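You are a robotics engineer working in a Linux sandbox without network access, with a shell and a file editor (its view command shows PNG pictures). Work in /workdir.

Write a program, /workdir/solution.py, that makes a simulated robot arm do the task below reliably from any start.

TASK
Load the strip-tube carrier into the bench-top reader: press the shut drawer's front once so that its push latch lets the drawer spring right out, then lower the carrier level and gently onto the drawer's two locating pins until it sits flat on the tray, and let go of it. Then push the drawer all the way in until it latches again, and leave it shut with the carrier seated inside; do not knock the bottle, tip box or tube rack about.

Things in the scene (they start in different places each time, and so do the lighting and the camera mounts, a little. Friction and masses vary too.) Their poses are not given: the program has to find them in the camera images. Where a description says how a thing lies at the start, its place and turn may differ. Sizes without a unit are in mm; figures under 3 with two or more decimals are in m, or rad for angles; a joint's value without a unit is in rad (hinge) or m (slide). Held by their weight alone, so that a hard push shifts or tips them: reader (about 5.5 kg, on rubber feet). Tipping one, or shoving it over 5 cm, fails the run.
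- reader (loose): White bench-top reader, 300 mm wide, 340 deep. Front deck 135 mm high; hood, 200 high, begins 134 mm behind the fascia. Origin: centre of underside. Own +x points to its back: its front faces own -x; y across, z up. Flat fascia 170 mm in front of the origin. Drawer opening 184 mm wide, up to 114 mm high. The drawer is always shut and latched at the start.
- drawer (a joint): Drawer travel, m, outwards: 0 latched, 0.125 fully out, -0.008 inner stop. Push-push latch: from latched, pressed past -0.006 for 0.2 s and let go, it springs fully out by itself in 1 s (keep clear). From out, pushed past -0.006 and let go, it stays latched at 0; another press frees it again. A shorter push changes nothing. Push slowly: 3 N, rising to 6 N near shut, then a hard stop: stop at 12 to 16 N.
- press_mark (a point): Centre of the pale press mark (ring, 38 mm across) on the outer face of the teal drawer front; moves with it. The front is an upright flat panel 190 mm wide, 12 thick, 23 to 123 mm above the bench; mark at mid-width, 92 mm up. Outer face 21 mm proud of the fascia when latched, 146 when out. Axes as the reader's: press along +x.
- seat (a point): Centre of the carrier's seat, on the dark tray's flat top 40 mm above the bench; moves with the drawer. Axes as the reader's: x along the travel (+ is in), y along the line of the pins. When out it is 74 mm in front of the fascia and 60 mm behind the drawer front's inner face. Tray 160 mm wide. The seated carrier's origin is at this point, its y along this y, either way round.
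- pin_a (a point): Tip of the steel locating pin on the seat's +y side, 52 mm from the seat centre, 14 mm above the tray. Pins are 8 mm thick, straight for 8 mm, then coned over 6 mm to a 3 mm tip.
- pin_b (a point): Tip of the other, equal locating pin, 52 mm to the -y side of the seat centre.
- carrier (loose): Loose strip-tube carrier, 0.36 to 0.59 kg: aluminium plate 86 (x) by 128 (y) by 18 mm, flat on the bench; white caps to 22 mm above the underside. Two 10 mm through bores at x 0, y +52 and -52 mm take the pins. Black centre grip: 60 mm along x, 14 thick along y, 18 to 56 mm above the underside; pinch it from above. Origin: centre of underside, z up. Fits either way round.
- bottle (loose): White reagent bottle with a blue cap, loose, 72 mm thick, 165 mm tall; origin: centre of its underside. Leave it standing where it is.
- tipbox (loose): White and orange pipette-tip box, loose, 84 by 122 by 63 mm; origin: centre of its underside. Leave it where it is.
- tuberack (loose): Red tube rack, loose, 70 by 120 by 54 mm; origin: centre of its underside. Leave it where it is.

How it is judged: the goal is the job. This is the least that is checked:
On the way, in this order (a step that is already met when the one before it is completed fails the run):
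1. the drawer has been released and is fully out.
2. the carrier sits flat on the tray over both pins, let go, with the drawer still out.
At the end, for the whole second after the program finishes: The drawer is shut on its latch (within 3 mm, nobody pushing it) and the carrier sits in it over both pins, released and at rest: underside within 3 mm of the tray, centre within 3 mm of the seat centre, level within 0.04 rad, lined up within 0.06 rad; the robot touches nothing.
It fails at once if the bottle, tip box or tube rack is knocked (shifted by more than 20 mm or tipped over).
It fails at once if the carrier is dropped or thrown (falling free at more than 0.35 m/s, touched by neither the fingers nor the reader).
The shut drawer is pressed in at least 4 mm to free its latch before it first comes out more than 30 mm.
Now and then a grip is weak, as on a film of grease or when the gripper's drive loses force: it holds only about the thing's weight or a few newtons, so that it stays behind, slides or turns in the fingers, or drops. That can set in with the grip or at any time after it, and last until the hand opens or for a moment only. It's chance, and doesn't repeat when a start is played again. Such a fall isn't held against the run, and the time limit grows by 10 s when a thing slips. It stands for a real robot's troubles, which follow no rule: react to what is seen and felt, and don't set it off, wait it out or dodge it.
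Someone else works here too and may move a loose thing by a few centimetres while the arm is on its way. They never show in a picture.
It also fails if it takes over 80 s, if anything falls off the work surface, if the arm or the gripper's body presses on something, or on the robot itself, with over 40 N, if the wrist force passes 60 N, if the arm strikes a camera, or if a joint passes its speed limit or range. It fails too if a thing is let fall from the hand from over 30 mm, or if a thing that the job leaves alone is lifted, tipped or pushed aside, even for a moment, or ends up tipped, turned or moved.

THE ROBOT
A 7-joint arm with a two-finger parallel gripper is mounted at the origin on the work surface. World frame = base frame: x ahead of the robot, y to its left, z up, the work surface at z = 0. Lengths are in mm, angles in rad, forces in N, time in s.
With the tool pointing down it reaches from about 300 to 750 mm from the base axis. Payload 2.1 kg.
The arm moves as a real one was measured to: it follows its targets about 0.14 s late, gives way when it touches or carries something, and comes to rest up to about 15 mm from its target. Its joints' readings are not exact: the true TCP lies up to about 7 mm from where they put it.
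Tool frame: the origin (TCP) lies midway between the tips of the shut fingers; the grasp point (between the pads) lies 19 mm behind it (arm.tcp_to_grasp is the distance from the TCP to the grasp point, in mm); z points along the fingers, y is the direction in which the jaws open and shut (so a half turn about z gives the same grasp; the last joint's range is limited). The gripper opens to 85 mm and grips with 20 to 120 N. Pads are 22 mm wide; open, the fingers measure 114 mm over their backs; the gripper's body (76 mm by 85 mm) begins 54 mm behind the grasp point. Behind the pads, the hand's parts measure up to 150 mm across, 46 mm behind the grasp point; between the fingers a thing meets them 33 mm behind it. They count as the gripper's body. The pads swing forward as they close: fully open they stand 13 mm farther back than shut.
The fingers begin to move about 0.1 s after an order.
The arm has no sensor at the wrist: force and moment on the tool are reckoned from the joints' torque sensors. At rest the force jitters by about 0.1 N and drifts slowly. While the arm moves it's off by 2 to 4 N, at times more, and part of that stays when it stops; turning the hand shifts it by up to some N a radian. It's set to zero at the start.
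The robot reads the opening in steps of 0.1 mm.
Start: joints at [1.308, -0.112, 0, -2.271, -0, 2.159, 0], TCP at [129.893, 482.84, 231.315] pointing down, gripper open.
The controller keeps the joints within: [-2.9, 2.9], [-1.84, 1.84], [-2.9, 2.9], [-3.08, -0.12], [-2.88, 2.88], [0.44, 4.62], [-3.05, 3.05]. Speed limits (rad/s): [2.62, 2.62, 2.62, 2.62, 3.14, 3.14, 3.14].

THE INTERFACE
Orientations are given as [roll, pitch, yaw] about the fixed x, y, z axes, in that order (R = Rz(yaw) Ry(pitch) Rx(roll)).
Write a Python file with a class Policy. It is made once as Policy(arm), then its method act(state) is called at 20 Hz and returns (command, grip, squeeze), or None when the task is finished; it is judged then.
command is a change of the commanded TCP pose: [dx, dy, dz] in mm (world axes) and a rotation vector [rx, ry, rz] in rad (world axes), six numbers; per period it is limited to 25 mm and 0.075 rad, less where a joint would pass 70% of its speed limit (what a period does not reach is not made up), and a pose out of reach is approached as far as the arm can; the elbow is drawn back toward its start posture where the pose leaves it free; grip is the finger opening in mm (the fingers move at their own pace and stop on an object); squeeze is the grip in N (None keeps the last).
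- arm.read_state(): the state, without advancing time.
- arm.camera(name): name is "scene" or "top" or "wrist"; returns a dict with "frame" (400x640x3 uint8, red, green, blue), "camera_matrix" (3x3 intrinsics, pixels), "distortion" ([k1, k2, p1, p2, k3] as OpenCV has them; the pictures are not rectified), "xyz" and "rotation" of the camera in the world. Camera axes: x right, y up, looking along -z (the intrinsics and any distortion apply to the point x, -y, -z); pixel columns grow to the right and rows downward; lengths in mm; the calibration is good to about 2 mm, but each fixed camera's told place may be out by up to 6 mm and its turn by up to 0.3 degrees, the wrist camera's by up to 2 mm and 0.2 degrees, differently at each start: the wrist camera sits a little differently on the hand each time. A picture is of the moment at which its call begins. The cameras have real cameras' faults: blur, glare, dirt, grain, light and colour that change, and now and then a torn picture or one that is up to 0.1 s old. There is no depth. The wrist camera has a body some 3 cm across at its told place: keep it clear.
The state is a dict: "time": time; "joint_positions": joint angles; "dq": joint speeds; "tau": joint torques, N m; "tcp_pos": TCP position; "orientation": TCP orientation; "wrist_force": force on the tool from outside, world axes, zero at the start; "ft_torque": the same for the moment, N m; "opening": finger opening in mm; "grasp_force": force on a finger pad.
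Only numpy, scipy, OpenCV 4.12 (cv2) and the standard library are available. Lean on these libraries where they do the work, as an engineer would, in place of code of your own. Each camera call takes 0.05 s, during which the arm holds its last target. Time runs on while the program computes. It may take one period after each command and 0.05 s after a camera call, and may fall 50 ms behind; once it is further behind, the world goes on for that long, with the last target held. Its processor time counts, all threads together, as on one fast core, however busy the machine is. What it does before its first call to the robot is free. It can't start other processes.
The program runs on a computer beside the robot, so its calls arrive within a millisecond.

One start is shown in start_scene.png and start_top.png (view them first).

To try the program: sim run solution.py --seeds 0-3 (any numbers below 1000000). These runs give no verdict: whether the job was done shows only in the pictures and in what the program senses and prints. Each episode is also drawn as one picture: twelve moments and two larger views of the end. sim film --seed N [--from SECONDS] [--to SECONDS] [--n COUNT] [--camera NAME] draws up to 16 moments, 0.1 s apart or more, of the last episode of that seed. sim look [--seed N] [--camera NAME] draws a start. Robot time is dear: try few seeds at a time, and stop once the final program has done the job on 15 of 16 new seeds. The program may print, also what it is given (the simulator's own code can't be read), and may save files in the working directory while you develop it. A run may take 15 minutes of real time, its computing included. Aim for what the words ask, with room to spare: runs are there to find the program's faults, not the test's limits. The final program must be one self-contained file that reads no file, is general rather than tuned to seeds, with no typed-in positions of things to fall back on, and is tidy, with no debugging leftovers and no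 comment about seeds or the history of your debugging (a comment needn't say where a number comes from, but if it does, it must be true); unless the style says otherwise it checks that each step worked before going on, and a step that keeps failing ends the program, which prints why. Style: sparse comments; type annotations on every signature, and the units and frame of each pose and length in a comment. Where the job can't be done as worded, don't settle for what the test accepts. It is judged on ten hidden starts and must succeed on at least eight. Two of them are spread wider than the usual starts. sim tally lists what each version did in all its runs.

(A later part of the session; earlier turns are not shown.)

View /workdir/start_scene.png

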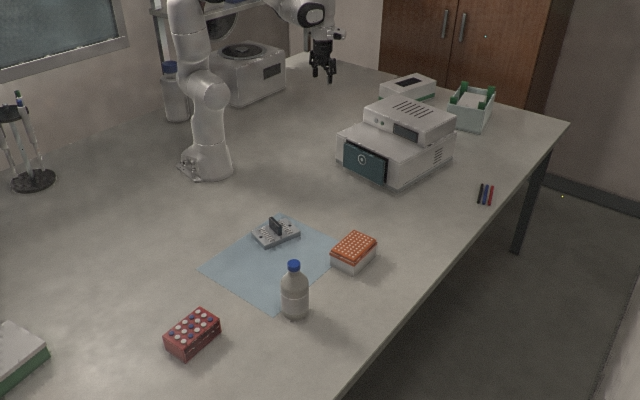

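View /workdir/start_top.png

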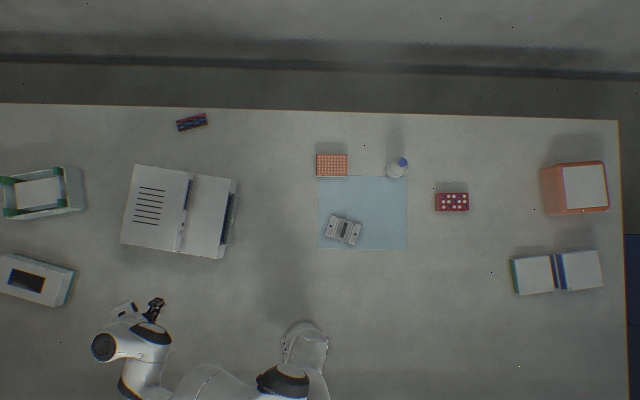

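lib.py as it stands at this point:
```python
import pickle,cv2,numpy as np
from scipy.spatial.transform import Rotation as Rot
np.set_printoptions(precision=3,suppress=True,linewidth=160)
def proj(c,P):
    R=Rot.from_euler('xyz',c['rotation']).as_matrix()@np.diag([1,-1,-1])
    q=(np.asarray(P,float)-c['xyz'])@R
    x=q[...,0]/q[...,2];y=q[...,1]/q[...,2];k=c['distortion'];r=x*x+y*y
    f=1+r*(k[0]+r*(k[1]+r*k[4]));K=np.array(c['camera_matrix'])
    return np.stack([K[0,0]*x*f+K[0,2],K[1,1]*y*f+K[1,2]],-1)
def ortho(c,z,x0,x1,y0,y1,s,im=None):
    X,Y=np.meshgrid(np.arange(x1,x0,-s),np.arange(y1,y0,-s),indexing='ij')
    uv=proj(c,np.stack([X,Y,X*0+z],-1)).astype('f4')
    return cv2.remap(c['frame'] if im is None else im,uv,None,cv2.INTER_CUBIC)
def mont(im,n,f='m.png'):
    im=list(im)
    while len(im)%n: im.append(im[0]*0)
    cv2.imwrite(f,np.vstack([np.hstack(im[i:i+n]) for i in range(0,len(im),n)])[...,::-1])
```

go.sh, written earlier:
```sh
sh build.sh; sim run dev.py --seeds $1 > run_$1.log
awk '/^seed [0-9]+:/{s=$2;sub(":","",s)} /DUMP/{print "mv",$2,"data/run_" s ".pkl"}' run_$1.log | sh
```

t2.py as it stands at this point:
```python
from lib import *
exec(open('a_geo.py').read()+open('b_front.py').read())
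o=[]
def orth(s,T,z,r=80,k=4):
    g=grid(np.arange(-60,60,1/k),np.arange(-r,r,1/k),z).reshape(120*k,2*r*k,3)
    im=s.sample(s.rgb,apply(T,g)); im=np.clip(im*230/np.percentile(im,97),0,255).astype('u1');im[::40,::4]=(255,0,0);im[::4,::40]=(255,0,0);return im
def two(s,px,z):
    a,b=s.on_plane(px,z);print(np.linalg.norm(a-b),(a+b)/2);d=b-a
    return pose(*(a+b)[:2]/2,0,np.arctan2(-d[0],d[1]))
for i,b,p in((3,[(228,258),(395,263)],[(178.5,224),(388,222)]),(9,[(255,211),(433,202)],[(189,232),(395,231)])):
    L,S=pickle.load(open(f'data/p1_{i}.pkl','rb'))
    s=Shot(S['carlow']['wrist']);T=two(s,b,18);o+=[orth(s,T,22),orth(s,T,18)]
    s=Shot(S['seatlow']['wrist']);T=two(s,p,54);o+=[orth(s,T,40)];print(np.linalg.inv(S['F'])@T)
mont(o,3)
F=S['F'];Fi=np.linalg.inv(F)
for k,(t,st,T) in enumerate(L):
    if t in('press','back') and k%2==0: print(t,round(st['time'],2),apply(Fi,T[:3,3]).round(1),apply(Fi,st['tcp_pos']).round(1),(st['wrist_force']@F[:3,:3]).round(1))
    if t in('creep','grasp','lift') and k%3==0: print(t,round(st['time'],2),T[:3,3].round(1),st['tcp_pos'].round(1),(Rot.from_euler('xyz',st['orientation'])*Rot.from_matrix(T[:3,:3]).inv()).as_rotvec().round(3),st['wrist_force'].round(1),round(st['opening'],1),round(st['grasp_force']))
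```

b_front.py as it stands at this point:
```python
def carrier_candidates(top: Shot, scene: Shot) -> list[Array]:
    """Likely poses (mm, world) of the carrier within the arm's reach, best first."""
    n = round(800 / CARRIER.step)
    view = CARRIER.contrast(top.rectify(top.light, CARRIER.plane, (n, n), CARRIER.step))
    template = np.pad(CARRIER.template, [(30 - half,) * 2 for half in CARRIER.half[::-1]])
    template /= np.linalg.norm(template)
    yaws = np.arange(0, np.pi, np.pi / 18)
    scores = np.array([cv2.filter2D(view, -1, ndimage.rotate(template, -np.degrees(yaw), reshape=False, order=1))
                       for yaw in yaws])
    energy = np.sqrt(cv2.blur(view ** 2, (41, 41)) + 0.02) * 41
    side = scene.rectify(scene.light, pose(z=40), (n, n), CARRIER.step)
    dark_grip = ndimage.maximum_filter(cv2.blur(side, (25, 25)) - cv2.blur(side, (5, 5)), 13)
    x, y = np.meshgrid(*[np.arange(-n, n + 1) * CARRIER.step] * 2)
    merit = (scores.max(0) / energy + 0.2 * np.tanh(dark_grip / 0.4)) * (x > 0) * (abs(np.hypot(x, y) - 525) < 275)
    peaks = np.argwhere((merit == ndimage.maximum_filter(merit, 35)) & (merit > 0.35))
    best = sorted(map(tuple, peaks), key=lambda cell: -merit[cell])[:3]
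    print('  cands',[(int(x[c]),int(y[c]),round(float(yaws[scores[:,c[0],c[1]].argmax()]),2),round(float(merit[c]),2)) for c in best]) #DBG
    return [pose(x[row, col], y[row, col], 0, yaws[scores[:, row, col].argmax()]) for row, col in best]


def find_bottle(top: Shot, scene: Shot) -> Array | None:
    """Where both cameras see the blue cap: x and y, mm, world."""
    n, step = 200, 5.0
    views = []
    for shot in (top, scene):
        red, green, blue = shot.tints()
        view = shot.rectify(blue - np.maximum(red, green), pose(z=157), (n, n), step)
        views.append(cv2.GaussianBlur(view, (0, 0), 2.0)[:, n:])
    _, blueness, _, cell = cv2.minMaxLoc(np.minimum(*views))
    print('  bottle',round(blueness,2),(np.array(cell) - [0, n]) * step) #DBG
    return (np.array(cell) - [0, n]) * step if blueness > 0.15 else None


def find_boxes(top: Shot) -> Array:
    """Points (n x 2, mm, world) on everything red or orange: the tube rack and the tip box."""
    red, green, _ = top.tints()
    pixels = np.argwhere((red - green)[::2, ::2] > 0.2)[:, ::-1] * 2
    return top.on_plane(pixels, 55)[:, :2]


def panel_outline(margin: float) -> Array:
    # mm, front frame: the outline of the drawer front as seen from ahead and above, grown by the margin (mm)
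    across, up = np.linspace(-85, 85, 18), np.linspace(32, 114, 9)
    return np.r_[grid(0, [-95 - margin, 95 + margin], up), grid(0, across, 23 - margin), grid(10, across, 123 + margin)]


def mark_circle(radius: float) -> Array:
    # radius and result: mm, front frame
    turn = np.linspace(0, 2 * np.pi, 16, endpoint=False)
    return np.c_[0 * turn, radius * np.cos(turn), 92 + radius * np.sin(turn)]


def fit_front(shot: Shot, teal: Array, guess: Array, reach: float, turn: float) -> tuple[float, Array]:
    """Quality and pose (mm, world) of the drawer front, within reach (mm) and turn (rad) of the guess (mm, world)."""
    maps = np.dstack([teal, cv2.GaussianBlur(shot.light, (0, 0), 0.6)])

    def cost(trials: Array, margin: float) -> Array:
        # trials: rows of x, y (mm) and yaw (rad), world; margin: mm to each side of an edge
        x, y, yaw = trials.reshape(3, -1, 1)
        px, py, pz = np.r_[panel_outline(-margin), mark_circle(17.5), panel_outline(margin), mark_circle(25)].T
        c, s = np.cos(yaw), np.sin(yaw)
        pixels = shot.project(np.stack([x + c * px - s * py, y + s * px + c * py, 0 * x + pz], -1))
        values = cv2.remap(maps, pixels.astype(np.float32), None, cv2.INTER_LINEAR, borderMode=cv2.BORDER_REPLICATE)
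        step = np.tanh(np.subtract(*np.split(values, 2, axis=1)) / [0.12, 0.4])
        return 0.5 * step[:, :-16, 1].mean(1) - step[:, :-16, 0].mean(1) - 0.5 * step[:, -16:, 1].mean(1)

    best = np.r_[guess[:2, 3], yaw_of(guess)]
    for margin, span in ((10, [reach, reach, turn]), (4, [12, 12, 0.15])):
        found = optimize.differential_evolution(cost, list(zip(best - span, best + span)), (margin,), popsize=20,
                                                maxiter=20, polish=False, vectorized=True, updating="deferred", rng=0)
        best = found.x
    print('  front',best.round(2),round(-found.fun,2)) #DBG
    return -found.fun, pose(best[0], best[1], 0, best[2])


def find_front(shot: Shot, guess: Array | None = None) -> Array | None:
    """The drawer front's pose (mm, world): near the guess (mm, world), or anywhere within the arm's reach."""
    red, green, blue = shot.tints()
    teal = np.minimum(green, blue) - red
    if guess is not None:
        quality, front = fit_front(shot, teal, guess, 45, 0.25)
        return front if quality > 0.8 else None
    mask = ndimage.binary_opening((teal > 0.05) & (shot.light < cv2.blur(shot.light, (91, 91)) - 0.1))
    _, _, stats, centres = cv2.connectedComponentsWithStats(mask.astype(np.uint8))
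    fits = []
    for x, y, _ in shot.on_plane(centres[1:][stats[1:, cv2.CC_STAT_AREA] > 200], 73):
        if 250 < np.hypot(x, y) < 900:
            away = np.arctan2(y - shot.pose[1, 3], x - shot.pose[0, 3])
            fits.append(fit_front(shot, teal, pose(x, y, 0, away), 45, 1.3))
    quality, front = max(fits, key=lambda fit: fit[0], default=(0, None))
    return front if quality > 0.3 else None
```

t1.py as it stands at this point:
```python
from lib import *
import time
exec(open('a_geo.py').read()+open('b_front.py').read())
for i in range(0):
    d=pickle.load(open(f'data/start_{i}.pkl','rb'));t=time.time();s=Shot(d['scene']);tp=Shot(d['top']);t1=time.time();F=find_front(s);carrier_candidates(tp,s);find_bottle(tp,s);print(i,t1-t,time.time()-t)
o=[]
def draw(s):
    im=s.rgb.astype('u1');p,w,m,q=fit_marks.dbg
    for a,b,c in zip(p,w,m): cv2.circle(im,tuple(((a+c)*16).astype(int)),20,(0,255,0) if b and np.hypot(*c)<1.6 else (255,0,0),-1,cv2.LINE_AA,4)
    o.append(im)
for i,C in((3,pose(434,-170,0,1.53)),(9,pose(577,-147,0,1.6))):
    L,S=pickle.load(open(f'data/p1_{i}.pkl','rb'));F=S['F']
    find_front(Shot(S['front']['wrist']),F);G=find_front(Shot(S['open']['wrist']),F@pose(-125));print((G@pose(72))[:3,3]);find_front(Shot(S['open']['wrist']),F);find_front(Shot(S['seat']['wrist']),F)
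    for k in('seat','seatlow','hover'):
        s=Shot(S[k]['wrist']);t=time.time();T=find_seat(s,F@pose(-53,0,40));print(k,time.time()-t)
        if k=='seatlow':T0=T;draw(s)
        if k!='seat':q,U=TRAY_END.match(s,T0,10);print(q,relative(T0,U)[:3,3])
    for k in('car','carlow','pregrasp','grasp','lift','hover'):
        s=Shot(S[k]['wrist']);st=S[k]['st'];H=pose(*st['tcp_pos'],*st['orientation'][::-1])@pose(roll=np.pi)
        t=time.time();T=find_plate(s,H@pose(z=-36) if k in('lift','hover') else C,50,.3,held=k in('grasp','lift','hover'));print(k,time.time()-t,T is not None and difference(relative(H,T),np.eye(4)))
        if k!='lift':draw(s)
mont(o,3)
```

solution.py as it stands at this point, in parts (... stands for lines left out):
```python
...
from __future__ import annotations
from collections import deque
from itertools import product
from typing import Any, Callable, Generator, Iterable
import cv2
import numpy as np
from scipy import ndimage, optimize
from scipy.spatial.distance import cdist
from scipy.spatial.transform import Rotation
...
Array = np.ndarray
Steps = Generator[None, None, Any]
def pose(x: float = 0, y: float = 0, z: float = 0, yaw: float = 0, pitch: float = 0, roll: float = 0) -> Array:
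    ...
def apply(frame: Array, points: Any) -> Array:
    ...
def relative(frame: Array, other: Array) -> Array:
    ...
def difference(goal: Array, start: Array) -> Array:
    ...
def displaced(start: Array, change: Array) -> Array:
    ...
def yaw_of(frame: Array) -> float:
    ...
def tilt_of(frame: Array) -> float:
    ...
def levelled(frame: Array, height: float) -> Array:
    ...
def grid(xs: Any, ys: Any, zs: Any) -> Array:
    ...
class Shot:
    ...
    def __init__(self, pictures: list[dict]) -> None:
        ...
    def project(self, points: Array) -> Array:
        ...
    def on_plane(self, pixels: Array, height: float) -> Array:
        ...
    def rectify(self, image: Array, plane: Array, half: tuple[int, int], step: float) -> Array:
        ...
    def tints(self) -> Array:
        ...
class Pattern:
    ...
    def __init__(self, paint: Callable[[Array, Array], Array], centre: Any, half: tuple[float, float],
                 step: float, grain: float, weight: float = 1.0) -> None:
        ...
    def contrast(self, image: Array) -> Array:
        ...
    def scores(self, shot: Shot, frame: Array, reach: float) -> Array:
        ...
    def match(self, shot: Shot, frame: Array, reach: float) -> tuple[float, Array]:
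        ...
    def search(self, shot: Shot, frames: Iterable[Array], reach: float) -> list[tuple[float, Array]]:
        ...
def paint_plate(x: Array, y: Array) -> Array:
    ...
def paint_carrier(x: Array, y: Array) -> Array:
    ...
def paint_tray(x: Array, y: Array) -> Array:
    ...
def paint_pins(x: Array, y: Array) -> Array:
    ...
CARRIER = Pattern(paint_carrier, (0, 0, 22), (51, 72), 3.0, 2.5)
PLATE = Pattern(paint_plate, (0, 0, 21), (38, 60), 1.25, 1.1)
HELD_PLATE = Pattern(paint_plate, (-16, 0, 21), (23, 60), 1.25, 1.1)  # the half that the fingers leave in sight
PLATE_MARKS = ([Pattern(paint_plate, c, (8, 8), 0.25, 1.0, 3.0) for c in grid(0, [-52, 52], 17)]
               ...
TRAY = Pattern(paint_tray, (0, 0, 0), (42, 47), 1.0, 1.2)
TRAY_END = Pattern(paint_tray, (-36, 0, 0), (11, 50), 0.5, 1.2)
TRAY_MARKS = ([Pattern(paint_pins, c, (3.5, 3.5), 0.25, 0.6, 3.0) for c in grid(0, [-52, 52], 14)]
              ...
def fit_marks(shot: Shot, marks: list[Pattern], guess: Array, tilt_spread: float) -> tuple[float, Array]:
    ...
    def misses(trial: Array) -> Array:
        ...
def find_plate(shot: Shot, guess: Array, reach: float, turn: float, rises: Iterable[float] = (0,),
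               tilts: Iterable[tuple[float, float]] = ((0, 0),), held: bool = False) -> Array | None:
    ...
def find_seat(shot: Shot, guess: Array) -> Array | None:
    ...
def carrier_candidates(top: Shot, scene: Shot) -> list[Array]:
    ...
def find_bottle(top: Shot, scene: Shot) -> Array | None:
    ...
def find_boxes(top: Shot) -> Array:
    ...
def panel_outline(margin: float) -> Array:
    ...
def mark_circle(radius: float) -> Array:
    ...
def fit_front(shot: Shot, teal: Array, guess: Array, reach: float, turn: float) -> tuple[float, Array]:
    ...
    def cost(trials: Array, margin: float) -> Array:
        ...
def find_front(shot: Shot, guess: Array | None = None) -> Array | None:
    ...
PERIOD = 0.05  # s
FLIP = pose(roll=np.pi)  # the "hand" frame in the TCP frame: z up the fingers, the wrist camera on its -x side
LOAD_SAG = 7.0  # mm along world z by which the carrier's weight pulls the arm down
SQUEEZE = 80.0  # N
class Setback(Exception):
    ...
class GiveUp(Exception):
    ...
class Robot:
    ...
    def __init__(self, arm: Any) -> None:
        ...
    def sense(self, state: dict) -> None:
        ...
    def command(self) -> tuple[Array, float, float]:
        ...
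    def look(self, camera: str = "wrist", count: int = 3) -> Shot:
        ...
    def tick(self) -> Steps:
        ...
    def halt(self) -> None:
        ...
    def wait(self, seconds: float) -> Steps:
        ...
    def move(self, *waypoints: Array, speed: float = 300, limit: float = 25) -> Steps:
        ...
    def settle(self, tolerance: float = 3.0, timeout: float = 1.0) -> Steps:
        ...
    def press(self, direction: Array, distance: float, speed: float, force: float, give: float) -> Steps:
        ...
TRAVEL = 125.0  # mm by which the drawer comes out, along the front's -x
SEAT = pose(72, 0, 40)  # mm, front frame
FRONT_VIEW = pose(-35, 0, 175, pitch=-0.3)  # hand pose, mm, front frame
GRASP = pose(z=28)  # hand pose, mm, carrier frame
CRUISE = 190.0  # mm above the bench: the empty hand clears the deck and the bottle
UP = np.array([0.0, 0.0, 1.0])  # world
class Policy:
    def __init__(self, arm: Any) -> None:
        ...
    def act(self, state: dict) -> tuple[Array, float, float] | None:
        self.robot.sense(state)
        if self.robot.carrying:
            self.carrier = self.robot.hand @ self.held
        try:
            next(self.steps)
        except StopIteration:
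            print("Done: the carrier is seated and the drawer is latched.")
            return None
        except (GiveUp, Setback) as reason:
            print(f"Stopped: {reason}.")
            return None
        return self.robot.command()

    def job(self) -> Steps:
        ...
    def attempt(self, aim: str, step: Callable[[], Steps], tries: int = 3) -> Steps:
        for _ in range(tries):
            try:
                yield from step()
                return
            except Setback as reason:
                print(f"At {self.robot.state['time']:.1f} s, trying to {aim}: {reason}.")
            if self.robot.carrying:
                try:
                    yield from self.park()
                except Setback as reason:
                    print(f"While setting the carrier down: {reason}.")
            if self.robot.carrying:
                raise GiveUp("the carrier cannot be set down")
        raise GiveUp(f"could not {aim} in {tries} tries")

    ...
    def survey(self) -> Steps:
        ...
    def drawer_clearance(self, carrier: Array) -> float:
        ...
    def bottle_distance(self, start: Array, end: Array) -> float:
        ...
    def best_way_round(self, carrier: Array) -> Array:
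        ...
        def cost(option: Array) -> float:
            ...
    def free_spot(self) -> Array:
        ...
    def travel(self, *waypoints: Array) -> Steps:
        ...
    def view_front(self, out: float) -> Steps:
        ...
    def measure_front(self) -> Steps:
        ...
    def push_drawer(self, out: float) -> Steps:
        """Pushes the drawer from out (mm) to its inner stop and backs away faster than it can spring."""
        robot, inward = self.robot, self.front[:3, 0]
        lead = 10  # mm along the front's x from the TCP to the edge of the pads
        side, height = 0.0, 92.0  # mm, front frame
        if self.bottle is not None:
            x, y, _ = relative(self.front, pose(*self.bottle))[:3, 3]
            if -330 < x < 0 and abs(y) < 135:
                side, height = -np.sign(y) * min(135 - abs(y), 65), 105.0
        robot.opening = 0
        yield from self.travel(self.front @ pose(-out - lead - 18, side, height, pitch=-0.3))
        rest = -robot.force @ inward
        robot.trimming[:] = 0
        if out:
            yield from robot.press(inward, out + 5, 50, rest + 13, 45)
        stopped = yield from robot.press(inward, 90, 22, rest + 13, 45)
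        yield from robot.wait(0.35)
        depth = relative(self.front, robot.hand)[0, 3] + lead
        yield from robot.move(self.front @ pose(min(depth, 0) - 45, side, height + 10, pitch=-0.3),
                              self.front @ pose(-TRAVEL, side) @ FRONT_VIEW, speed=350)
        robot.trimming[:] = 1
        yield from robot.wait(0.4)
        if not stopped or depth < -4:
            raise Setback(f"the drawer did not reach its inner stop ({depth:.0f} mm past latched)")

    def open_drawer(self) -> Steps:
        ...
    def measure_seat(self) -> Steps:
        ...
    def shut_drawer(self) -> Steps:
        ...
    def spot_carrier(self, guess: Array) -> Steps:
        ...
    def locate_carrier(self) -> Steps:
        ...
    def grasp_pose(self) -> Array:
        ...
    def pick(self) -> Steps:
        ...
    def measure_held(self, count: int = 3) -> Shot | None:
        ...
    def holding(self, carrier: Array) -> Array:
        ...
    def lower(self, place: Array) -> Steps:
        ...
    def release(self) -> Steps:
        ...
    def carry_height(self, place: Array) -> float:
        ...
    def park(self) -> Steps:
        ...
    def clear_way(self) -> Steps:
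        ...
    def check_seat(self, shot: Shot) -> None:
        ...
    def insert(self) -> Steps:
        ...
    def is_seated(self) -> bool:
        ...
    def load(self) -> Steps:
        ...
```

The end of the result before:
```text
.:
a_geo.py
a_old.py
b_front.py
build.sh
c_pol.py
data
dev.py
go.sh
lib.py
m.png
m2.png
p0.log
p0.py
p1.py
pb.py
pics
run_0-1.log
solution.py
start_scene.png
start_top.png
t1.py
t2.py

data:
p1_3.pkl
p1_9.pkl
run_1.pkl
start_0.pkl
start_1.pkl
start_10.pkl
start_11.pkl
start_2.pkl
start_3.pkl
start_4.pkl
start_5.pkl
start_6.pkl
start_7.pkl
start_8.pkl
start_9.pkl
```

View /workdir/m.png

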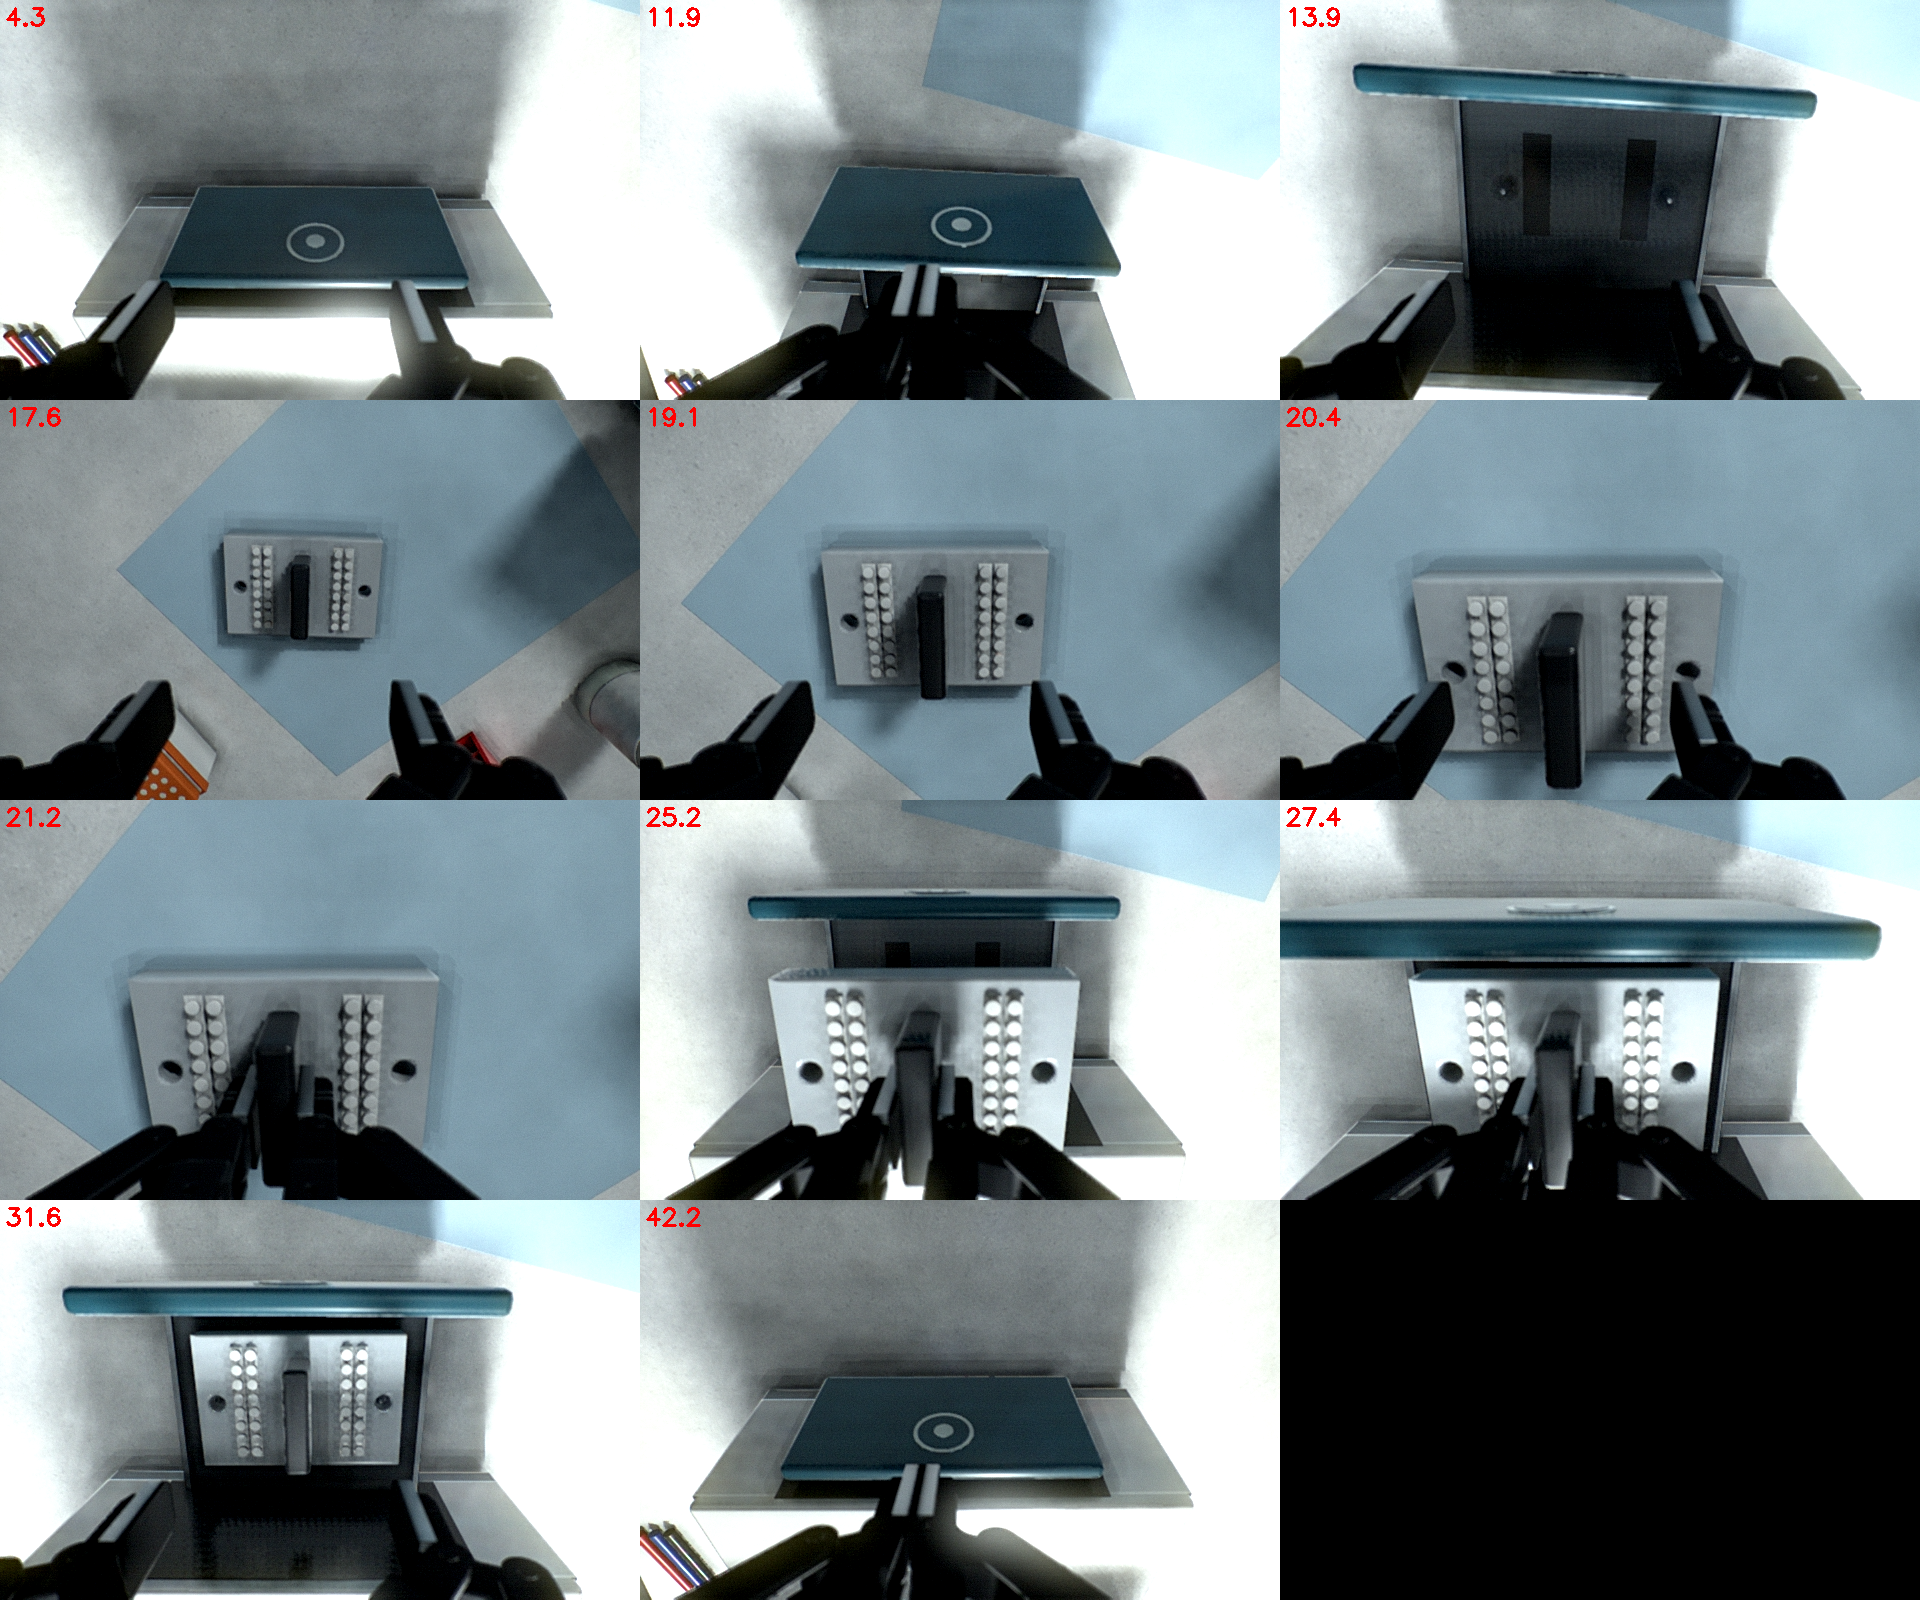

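```bash
cd /workdir; python3 - <<'E'
s=open('c_pol.py').read()
s=s.replace("""        if self.robot.carrying:
            self.carrier = self""","""        if state['time']>77: print('LATE');dump();return None #DBG
        if self.robot.carrying:
            self.carrier = self""")
s=s.replace("""trying to {aim}: {reason}.")
""","""trying to {aim}: {reason}.")
                if 'to be seen' in str(reason): raise GiveUp('dev') #DBG
""")
s=s.replace("if -330 < x < 0 and","if -out - 150 < x < 0 and")
open('c_pol.py','w').write(s)
s=open('b_front.py').read()
s=s.replace("""    for margin, span in ((10, [reach, reach, turn]), (4, [12, 12, 0.15])):
""","""    pixel = np.linalg.norm((shot.pose - guess)[:3, 3]) / shot.matrix[0, 0]  # mm
    for margin, span in ((10, [reach, reach, turn]), (4, [12, 12, 0.15]), (max(2, pixel), [5, 5, 0.07])):
""").replace("if quality > 0.8 else","if quality > 0.65 else")
open('b_front.py','w').write(s)
E
cat > t3.py <<'E'
from lib import *
exec(open('a_geo.py').read()+open('b_front.py').read())
L,S=pickle.load(open('data/run_1.pkl','rb'));F=pose(590,137,0,1.85)
for k,o in((3,0),(4,125),(-1,0),(4,0),(5,0)):find_front(Shot(S[k][2]),F@pose(-o))
for i in (3,9):
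    L,S=pickle.load(open(f'data/p1_{i}.pkl','rb'));F=S['F'];find_front(Shot(S['front']['wrist']),F);print((find_front(Shot(S['open']['wrist']),F@pose(-125))@pose(72))[:3,3])
for i in range(12):
    d=pickle.load(open(f'data/start_{i}.pkl','rb'));print(i);find_front(Shot(d['scene']))
E
python3 t3.py; sh go.sh 0; sh go.sh 2-5; cat run_0.log run_2-5.log | grep -vE "look |cands|bottle"
```

```text
  front [590.07 138.47   1.85] 1.05
  front [618.2   13.89   1.81] 1.22
  front [589.35 139.75   1.81] 1.16
  front [626.48 115.08   1.8 ] 0.49
  front [587.65 145.34   1.8 ] 0.47
  front [575.28 145.75   1.62] 0.92
  front [582.03  16.03   1.64] 1.32
[577.039  87.86    0.   ]
  front [516.1  146.58   1.76] 1.03
  front [533.74  22.12   1.74] 1.31
[521.519  93.077   0.   ]
0
  front [466.14 121.23   1.26] 0.43
1
  front [600.69 120.74   1.82] 0.49
  front [ 608.89 -416.41    1.57] 0.23
2
  front [466.84 198.52   1.37] 0.68
  front [ 598.9  -216.2     1.85] 0.27
3
  front [578.99 139.69   1.64] 0.77
  front [ 530.18 -265.27    1.35] 0.28
4
  front [474.04 218.22   1.36] 0.51
  front [ 577.81 -216.86    3.26] 0.28
5
  front [478.61 272.18   1.5 ] 0.72
6
  front [455.66 167.94   1.5 ] 0.93
  front [ 620.28 -373.86    2.18] 0.22
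7
  front [545.   244.79   1.48] 0.56
  front [ 568.71 -163.81    1.19] 0.2
8
  front [570.95 257.07   1.73] 0.88
  front [ 616.29 -407.72    2.12] 0.24
9
  front [511.4  161.52   1.73] 0.83
  front [ 483.16 -243.85    3.13] 0.09
10
  front [530.57 226.24   1.46] 0.67
  front [ 594.18 -409.46    1.58] 0.2
11
  front [395.33 161.2    1.34] 0.69
  front [ 479.58 -249.05    3.13] 0.15
  front [ 617.82 -321.12    1.45] 0.31
seed 0: ran (45.23 s, 0.47 s of it while the program computed)
  peaks (forces smoothed over 0.04 s; joint_speed as a share of its limit): {'wrist_N': 14.4, 'joint_speed': 0.46}
  printed:
    == find the reader and the carrier 0.1
      front [483.93 103.22   1.33] 0.42
    == measure the drawer front 2.8
      front [497.19  93.33   1.36] 0.84
    == move the carrier out of the drawer's way 3.7
      plate 0.25 4.0 [531.3 -53.   68.9] [-0.11   0.408  2.011] [-3.2 -1.8 -3.3  0.4]
      plate 0.23 2.0 [520.8 -30.5  40.9] [0.    0.004 1.931] [-0.2 -2.8 -1.6 -0.6]
      plate 0.23 4.0 [512.4 -33.5  64.1] [ 0.26  -0.001  2.034] [ 5.1  3.4  1.3 -4.8]
      plate 0.41 35.0 [500.6 -38.5   4.9] [-0.034  0.002  1.945] [ 0.3  0.4  0.3 -0. ]
      plate 0.53 36.0 [500.8 -39.1   4.5] [-0.024  0.027  1.947] [ 0.5  0.8  0.1 -0. ]
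      plate 0.46 36.0 [500.6 -39.4   4.2] [-0.008  0.028  1.948] [ 1.2  0.9  0.2 -0.6]
      gripped 10.4417 12.705 79.89545702934265
      plate 0.48 32.0 [502.3 -38.8   3.9] [-0.027  0.039  1.938] [ 0.1  0.5  0.3 -0.5]
      held [ -1.754  -0.361 -27.096  -0.025   0.047  -0.01 ] 79.9 12.705
      lowered 15.1417 [ 3.895 -0.672  4.514 -0.    -0.014 -0.   ] [-6.972  0.094  4.257] -4.386660858218336 [ -3.528   0.667 -18.263]
      plate 0.53 38.0 [ 455.3 -166.6    5.7] [-0.031 -0.002  1.955] [-0.1  0.   0.3 -0.1]
    == open the drawer 17.2
      pushed 4.303523112482947 -0.1955817766635347 13.618916412240916 [-5.696 -0.024 92.567] [22.6 -0.  92. ]
      front [467.21 -29.09   1.36] 1.08
    == find the pins 24.2
      seat 0.85 10.0 [483.2  38.   43.4] 1.342 [0.91 0.84 0.99 0.98 0.98 0.95] [-0.2  0.1 -0.2  0.3  0.2 -0.3  0.2 -0.4  0.6 -0.2  0.3 -0.4]
      seat vs front [-4.031  2.21   3.399] -0.019852706293344548
    == seat the carrier 26.2
      plate 0.51 37.0 [ 455.3 -165.9    4.9] [-0.031 -0.019  1.955] [-0.1  0.   0.3 -0. ]
      seated? [-204.942  -18.918  -38.463   -0.024   -0.028    0.612]
      plate 0.54 38.0 [ 455.4 -166.7    4.7] [-0.015  0.029  1.956] [0.  0.4 0.4 0. ]
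      plate 0.46 38.0 [ 455.5 -166.5    4. ] [-0.019  0.024  1.953] [ 0.8  1.5  0.  -0.9]
      gripped 33.2417 12.705 79.76375341415405
      plate 0.5 31.0 [ 457.  -166.5    4.1] [-0.022  0.025  1.948] [ 0.1  0.5 -0.1 -0.4]
      held [ -0.569  -0.292 -27.428  -0.019   0.027  -0.007] 79.8 12.705
      plate 0.31 16.0 [483.1  39.6 154.7] [0.007 0.07  1.349] [ 0.5 -0.   0.  -0.2]
      held [ -1.253  -0.055 -28.079   0.007   0.075   0.001] 79.0 12.705
      trayend 0.952092170715332 [-0.  -0.5  0. ]
      plate 0.33 19.0 [484.6  39.4  65. ] [ 0.    -0.038  1.347] [ 1.1  0.1 -0.2 -0.2]
      held [ -0.183  -0.053 -28.608   0.007   0.038   0.005] 79.0 12.705
      aligned 39.9917 [-1.326 -0.147 -0.313 -0.002  0.005 -0.001]
      lowered 41.6917 [ 1.144  0.406 -0.217 -0.001  0.003 -0.001] [-7.555  1.011  9.046] -3.4249153508184875 [ -1.217  -0.43  -15.533]
      plate 0.2 6.0 [484.6  38.4  43.4] [0.    0.    1.338] [-0.  0.  0. -0.]
    At 43.7 s, trying to seat the carrier: the carrier is not to be seen on the seat.
    Stopped: dev.
    DUMP data/r_1799215747874025204.pkl
seed 0 drawn, picture: /workdir/pics/film_17_0.png
1 run
seed 2: ran (41.52 s, 0.37 s of it while the program computed)
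  peaks (forces smoothed over 0.04 s; joint_speed as a share of its limit): {'wrist_N': 15.02, 'joint_speed': 0.46}; upsets: ['carrier was moved 19 mm at 12.9 s']
  printed:
    == find the reader and the carrier 0.1
      front [472.44 198.55   1.43] 0.68
      front [ 598.77 -216.03    1.85] 0.27
    == measure the drawer front 2.6
      front [473.05 185.25   1.4 ] 0.85
    == open the drawer 3.5
      pushed 5.418740980648754 0.34497605808634163 14.281831287948886 [-4.581  0.566 96.221] [14.9  0.  92. ]
      front [448.35  62.23   1.39] 1.09
    == find the pins 9.4
      seat 0.84 10.0 [462.  130.3  42.9] 1.377 [0.92 0.96 0.99 0.99 0.99 0.97] [-0.3  0.2 -0.3  0.2  0.4 -0.2  0.5 -0.2  0.4 -0.4  0.5 -0.8]
      seat vs front [-2.994  1.727  2.863] -0.025391754075837165
    == seat the carrier 11.5
      plate 0.55 38.0 [ 512.8 -147.1    5.7] [-0.017  0.013  1.798] [ 0.   0.2  0.6 -0. ]
      seated? [-262.456 -103.294  -37.13    -0.019    0.009    0.422]
      plate 0.62 36.0 [ 513.3 -147.3    4.9] [-0.005  0.023  1.798] [-0.3  0.   0.4 -0. ]
      plate 0.52 38.0 [ 513.5 -146.9    4. ] [-0.003  0.017  1.799] [ 0.2  1.   0.2 -0.4]
      gripped 18.6083 12.705 80.03366589546204
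      plate 0.59 31.0 [ 515.2 -146.6    4. ] [-0.01   0.02   1.792] [ 0.1 -0.   0.2 -0.3]
      held [ -0.762  -0.526 -27.458  -0.009   0.025  -0.005] 80.0 12.705
      plate 0.61 32.0 [460.4 130.2 156. ] [-0.011  0.019  1.375] [ 0.1 -0.   0.7 -0.2]
      held [ -0.784  -0.409 -27.478  -0.007   0.018  -0.006] 79.1 12.705
      trayend 0.9531101584434509 [-0.  -0.5  0. ]
      plate 0.59 31.0 [462.9 130.3  66.5] [-0.015  0.024  1.376] [ 0.  -0.4  1.2 -0.6]
      held [ -1.191  -0.4   -27.109  -0.009   0.026  -0.007] 79.2 12.705
      aligned 26.0583 [ 0.695 -0.475 -1.019 -0.004  0.     0.   ]
      lowered 27.8083 [ 0.546  0.26   1.232  0.002 -0.004 -0.005] [-2.093 -2.239  3.762] -2.7977899800694264 [ -0.445  -0.217 -18.233]
      plate 0.62 38.0 [461.9 130.5  45.1] [-0.01   0.018  1.373] [-0.3 -0.3  0.8  0. ]
      seated? [ 0.162  0.092  2.194 -0.01   0.018 -0.004]
    == shut the drawer 29.8
      pushed 7.920267524058462 -1.1488290124930918 12.1173814188275 [-2.08   0.782 94.647] [17.7  0.  92. ]
      front [473.86 185.36   1.41] 0.93
    Done: the carrier is seated and the drawer is latched.
    DUMP data/r_1799215827554228690.pkl
seed 3: ran (42.84 s, 0.34 s of it while the program computed)
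  peaks (forces smoothed over 0.04 s; joint_speed as a share of its limit): {'wrist_N': 14.87, 'joint_speed': 0.4}; upsets: ['carrier was moved 25 mm at 9.1 s']
  printed:
    == find the reader and the carrier 0.1
      front [579.17 139.75   1.63] 0.77
      front [ 531.93 -263.08    1.61] 0.27
    == measure the drawer front 2.9
      front [576.35 142.38   1.65] 1.01
    == open the drawer 4.3
      pushed 5.214906795716017 0.5255579694151348 14.11978024868704 [-4.785 -0.567 93.894] [19.3  0.  92. ]
      front [582.08  16.13   1.64] 1.29
    == find the pins 11.0
      seat 0.81 10.0 [578.4  85.   45. ] 1.624 [0.93 0.92 0.95 0.94 0.92 0.85] [-0.3  0.1 -0.3  0.2  0.   0.1  0.9 -0.1  0.5 -0.6  0.6 -0.7]
      seat vs front [-4.315  2.734  4.954] -0.029760820486756094
    == seat the carrier 13.1
      plate 0.57 38.0 [ 423.3 -141.7    6.6] [0.    0.025 1.485] [ 0.   0.2 -0.   0. ]
      seated? [-218.242  166.84   -38.359    0.002    0.025   -0.139]
      plate 0.62 37.0 [ 423.8 -141.2    5. ] [-0.016  0.029  1.478] [ 0.1  0.3  0.5 -0. ]
      plate 0.52 36.0 [ 423.9 -141.     4.3] [-0.007  0.018  1.481] [ 0.  -0.5 -0.3 -0.1]
      gripped 20.5333 12.705 79.95800614356995
      plate 0.55 30.0 [ 426.2 -141.1    4.2] [-0.006  0.024  1.473] [ 0.3 -0.3  0.  -1. ]
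      held [ -0.571  -0.73  -26.753  -0.006   0.025  -0.002] 80.0 12.705
      plate 0.56 30.0 [578.8  85.8 154.2] [-0.01   0.027  1.622] [0.1 0.1 0.4 0.1]
      held [ -0.886  -0.699 -26.629  -0.011   0.026  -0.004] 79.0 12.705
      trayend 0.7937614321708679 [-0.  -0.5  0. ]
      plate 0.54 30.0 [579.8  84.3  66.4] [-0.014  0.023  1.623] [-0.  -0.   0.3  0.1]
      held [ -0.628  -0.779 -26.627  -0.014   0.018  -0.005] 79.0 12.705
      aligned 26.8833 [-0.418  0.151  0.071 -0.001 -0.001 -0.007]
      lowered 28.4833 [-0.583 -0.046  0.819  0.002 -0.008  0.001] [-0.311 -1.607  1.376] -7.746086286192467 [  0.796   0.103 -14.063]
      plate 0.55 38.0 [577.3  84.5  47. ] [-0.007  0.03   1.63 ] [-0.2  0.4  0.9  0.4]
      seated? [-0.474  1.085  2.051 -0.007  0.03   0.007]
    == shut the drawer 30.5
      pushed 9.570872135090008 1.880493059194171 15.387915290205086 [-0.429 -3.757 92.738] [29.8 -0.  92. ]
      front [575.68 142.69   1.62] 1.06
    Done: the carrier is seated and the drawer is latched.
    DUMP data/r_1799215829570981388.pkl
seed 4: ran (41.4 s, 0.45 s of it while the program computed)
  peaks (forces smoothed over 0.04 s; joint_speed as a share of its limit): {'wrist_N': 15.0, 'joint_speed': 0.46}
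  printed:
    == find the reader and the carrier 0.1
      front [474.33 218.16   1.36] 0.5
      front [ 613.94 -171.01    1.28] 0.16
    == measure the drawer front 2.6
      front [488.87 203.84   1.41] 0.88
    == open the drawer 3.2
      pushed 7.6367017245498925 -0.1504186175059988 13.767664607894355 [-2.363  0.273 95.335] [18.2  0.  92. ]
      front [462.97  80.13   1.41] 1.06
    == find the pins 9.3
      seat 0.86 10.0 [478.5 149.9  40.8] 1.373 [0.91 0.94 0.9  0.77 0.9  0.78] [-0.3  0.3 -0.3  0.4  0.4 -0.3  0.3 -0.3  0.7 -0.8  0.6 -0.7]
      seat vs front [-1.96   1.379  0.754] -0.03238353278516903
    == seat the carrier 11.4
      plate 0.54 38.0 [ 504.1 -125.5    4.6] [-0.004 -0.01   0.445] [ 0.1  0.   0.3 -0.3]
      seated? [-264.983  -79.218  -36.193   -0.009   -0.008   -0.929]
      plate 0.65 38.0 [ 504.1 -125.8    3.7] [-0.003  0.004  0.444] [ 0.  -0.3  0.1 -1.2]
      plate 0.51 38.0 [ 504.  -126.     3.1] [-0.007  0.017  0.441] [ 0.1 -0.  -0.7  0.5]
      gripped 18.6 12.705 79.313485622406
      plate 0.56 28.0 [ 505.3 -126.2    2.6] [-0.004  0.     0.447] [ 0.4 -0.2  0.3 -1.5]
      held [ -0.961  -0.763 -27.781  -0.008   0.002   0.003] 79.3 12.705
      plate 0.57 28.0 [480.1 150.6 155.8] [-0.015  0.017  1.381] [-0.1  0.5  0.4 -0.4]
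      held [ -1.33   -0.748 -27.72   -0.013   0.019  -0.002] 78.5 12.705
      trayend 0.7679219841957092 [ 0.  -0.5  0. ]
      plate 0.54 28.0 [477.  149.   64.7] [-0.015  0.021  1.374] [-0.1  0.1  0.8 -0.5]
      held [ -1.25   -0.763 -27.885  -0.013   0.02   -0.001] 78.4 12.705
      aligned 25.5 [ 0.312  0.397 -0.595 -0.    -0.    -0.005]
      lowered 27.2 [ 1.171  0.105  1.719 -0.001  0.002 -0.003] [-4.682 -0.166  6.455] -4.7613550254320565 [ -1.222  -0.127 -17.468]
      plate 0.54 38.0 [479.3 149.7  43.7] [-0.006  0.029  1.374] [-0.   0.1  0.7  0.3]
      seated? [-0.03  -0.839  2.918 -0.006  0.029  0.001]
    == shut the drawer 29.0
      pushed 9.18446090511155 -0.7651443963391608 13.221622997223296 [-0.816 -1.283 91.693] [30.9 -0.  92. ]
      front [489.53 204.09   1.41] 0.93
    Done: the carrier is seated and the drawer is latched.
    DUMP data/r_1799215832443234554.pkl
seed 5: ran (43.75 s, 0.3 s of it while the program computed)
  peaks (forces smoothed over 0.04 s; joint_speed as a share of its limit): {'wrist_N': 13.77, 'joint_speed': 0.47}
  printed:
    == find the reader and the carrier 0.1
      front [476.46 273.47   1.53] 0.75
    == measure the drawer front 2.4
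      front [477.43 269.68   1.49] 1.13
    == open the drawer 3.5
      pushed 7.628380152885212 2.3228236406330125 16.046636866138982 [-2.372 -0.34  92.844] [22.6  0.  92. ]
      front [464.54 145.48   1.47] 1.23
    == find the pins 10.1
      seat 0.84 10.0 [471.7 213.7  42.9] 1.472 [0.85 0.78 0.97 0.99 0.9  0.94] [-1.3  0.2 -0.5 -0.   1.  -0.3  1.   0.4  0.7 -0.2  1.1 -0.3]
      seat vs front [-3.258  1.255  2.911] -0.019034137286820695
    == seat the carrier 12.2
      plate 0.58 38.0 [ 437.1 -247.5    5.6] [-0.002  0.022 -0.858] [-0.7  0.1  0.6  0.2]
      seated? [-462.351  -10.993  -37.292    0.024    0.014   -2.33 ]
      plate 0.57 38.0 [ 437.2 -247.8    4.5] [-0.004  0.011 -0.859] [-1.4  0.4  0.7  0.4]
      plate 0.46 34.0 [ 437.3 -247.7    3.9] [-0.001  0.002 -0.858] [-1.7 -0.1  1.3 -0.1]
      gripped 20.3833 12.705 79.45189833641052
      plate 0.49 28.0 [ 438.3 -247.5    3.8] [ 0.002  0.001 -0.861] [-1.   0.2  1.1  0.1]
      held [ -0.552  -0.392 -27.31   -0.002  -0.002  -0.002] 79.5 12.705
      plate 0.5 28.0 [471.5 215.2 154.5] [0.004 0.022 1.481] [-0.8 -0.9  0.5 -0.3]
      held [  0.272   0.222 -27.836   0.003   0.023  -0.003] 78.8 12.705
      trayend 0.9263808727264404 [-0.5 -0.5  0. ]
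      plate 0.5 28.0 [473.2 213.3  63.6] [-0.002  0.022  1.47 ] [-1.  -1.   0.8  0.1]
      held [  0.383   0.159 -27.917  -0.      0.019  -0.006] 78.8 12.705
      aligned 27.6833 [ 0.072  0.271 -0.002 -0.001 -0.003 -0.008]
      lowered 29.4833 [-1.193 -0.82   0.536  0.003 -0.006  0.001] [-0.931 -1.562  5.17 ] -4.149146753735874 [  1.352   0.891 -18.785]
      plate 0.55 38.0 [469.9 212.7  44.4] [0.003 0.027 1.478] [-0.4  0.   1.2  0.3]
      seated? [-1.176  1.652  1.537  0.003  0.027  0.006]
    == shut the drawer 31.5
      pushed 10.763895709030418 1.5587658243308604 15.512494359682385 [ 0.764  0.255 94.714] [30.9 -0.  92. ]
      front [477.71 270.24   1.48] 1.17
    Done: the carrier is seated and the drawer is latched.
    DUMP data/r_1799215834210711604.pkl
seed 2 drawn, picture: /workdir/pics/film_21_2.png
seed 3 drawn, picture: /workdir/pics/film_21_3.png
seed 4 drawn, picture: /workdir/pics/film_21_4.png
seed 5 drawn, picture: /workdir/pics/film_21_5.png
4 run
```

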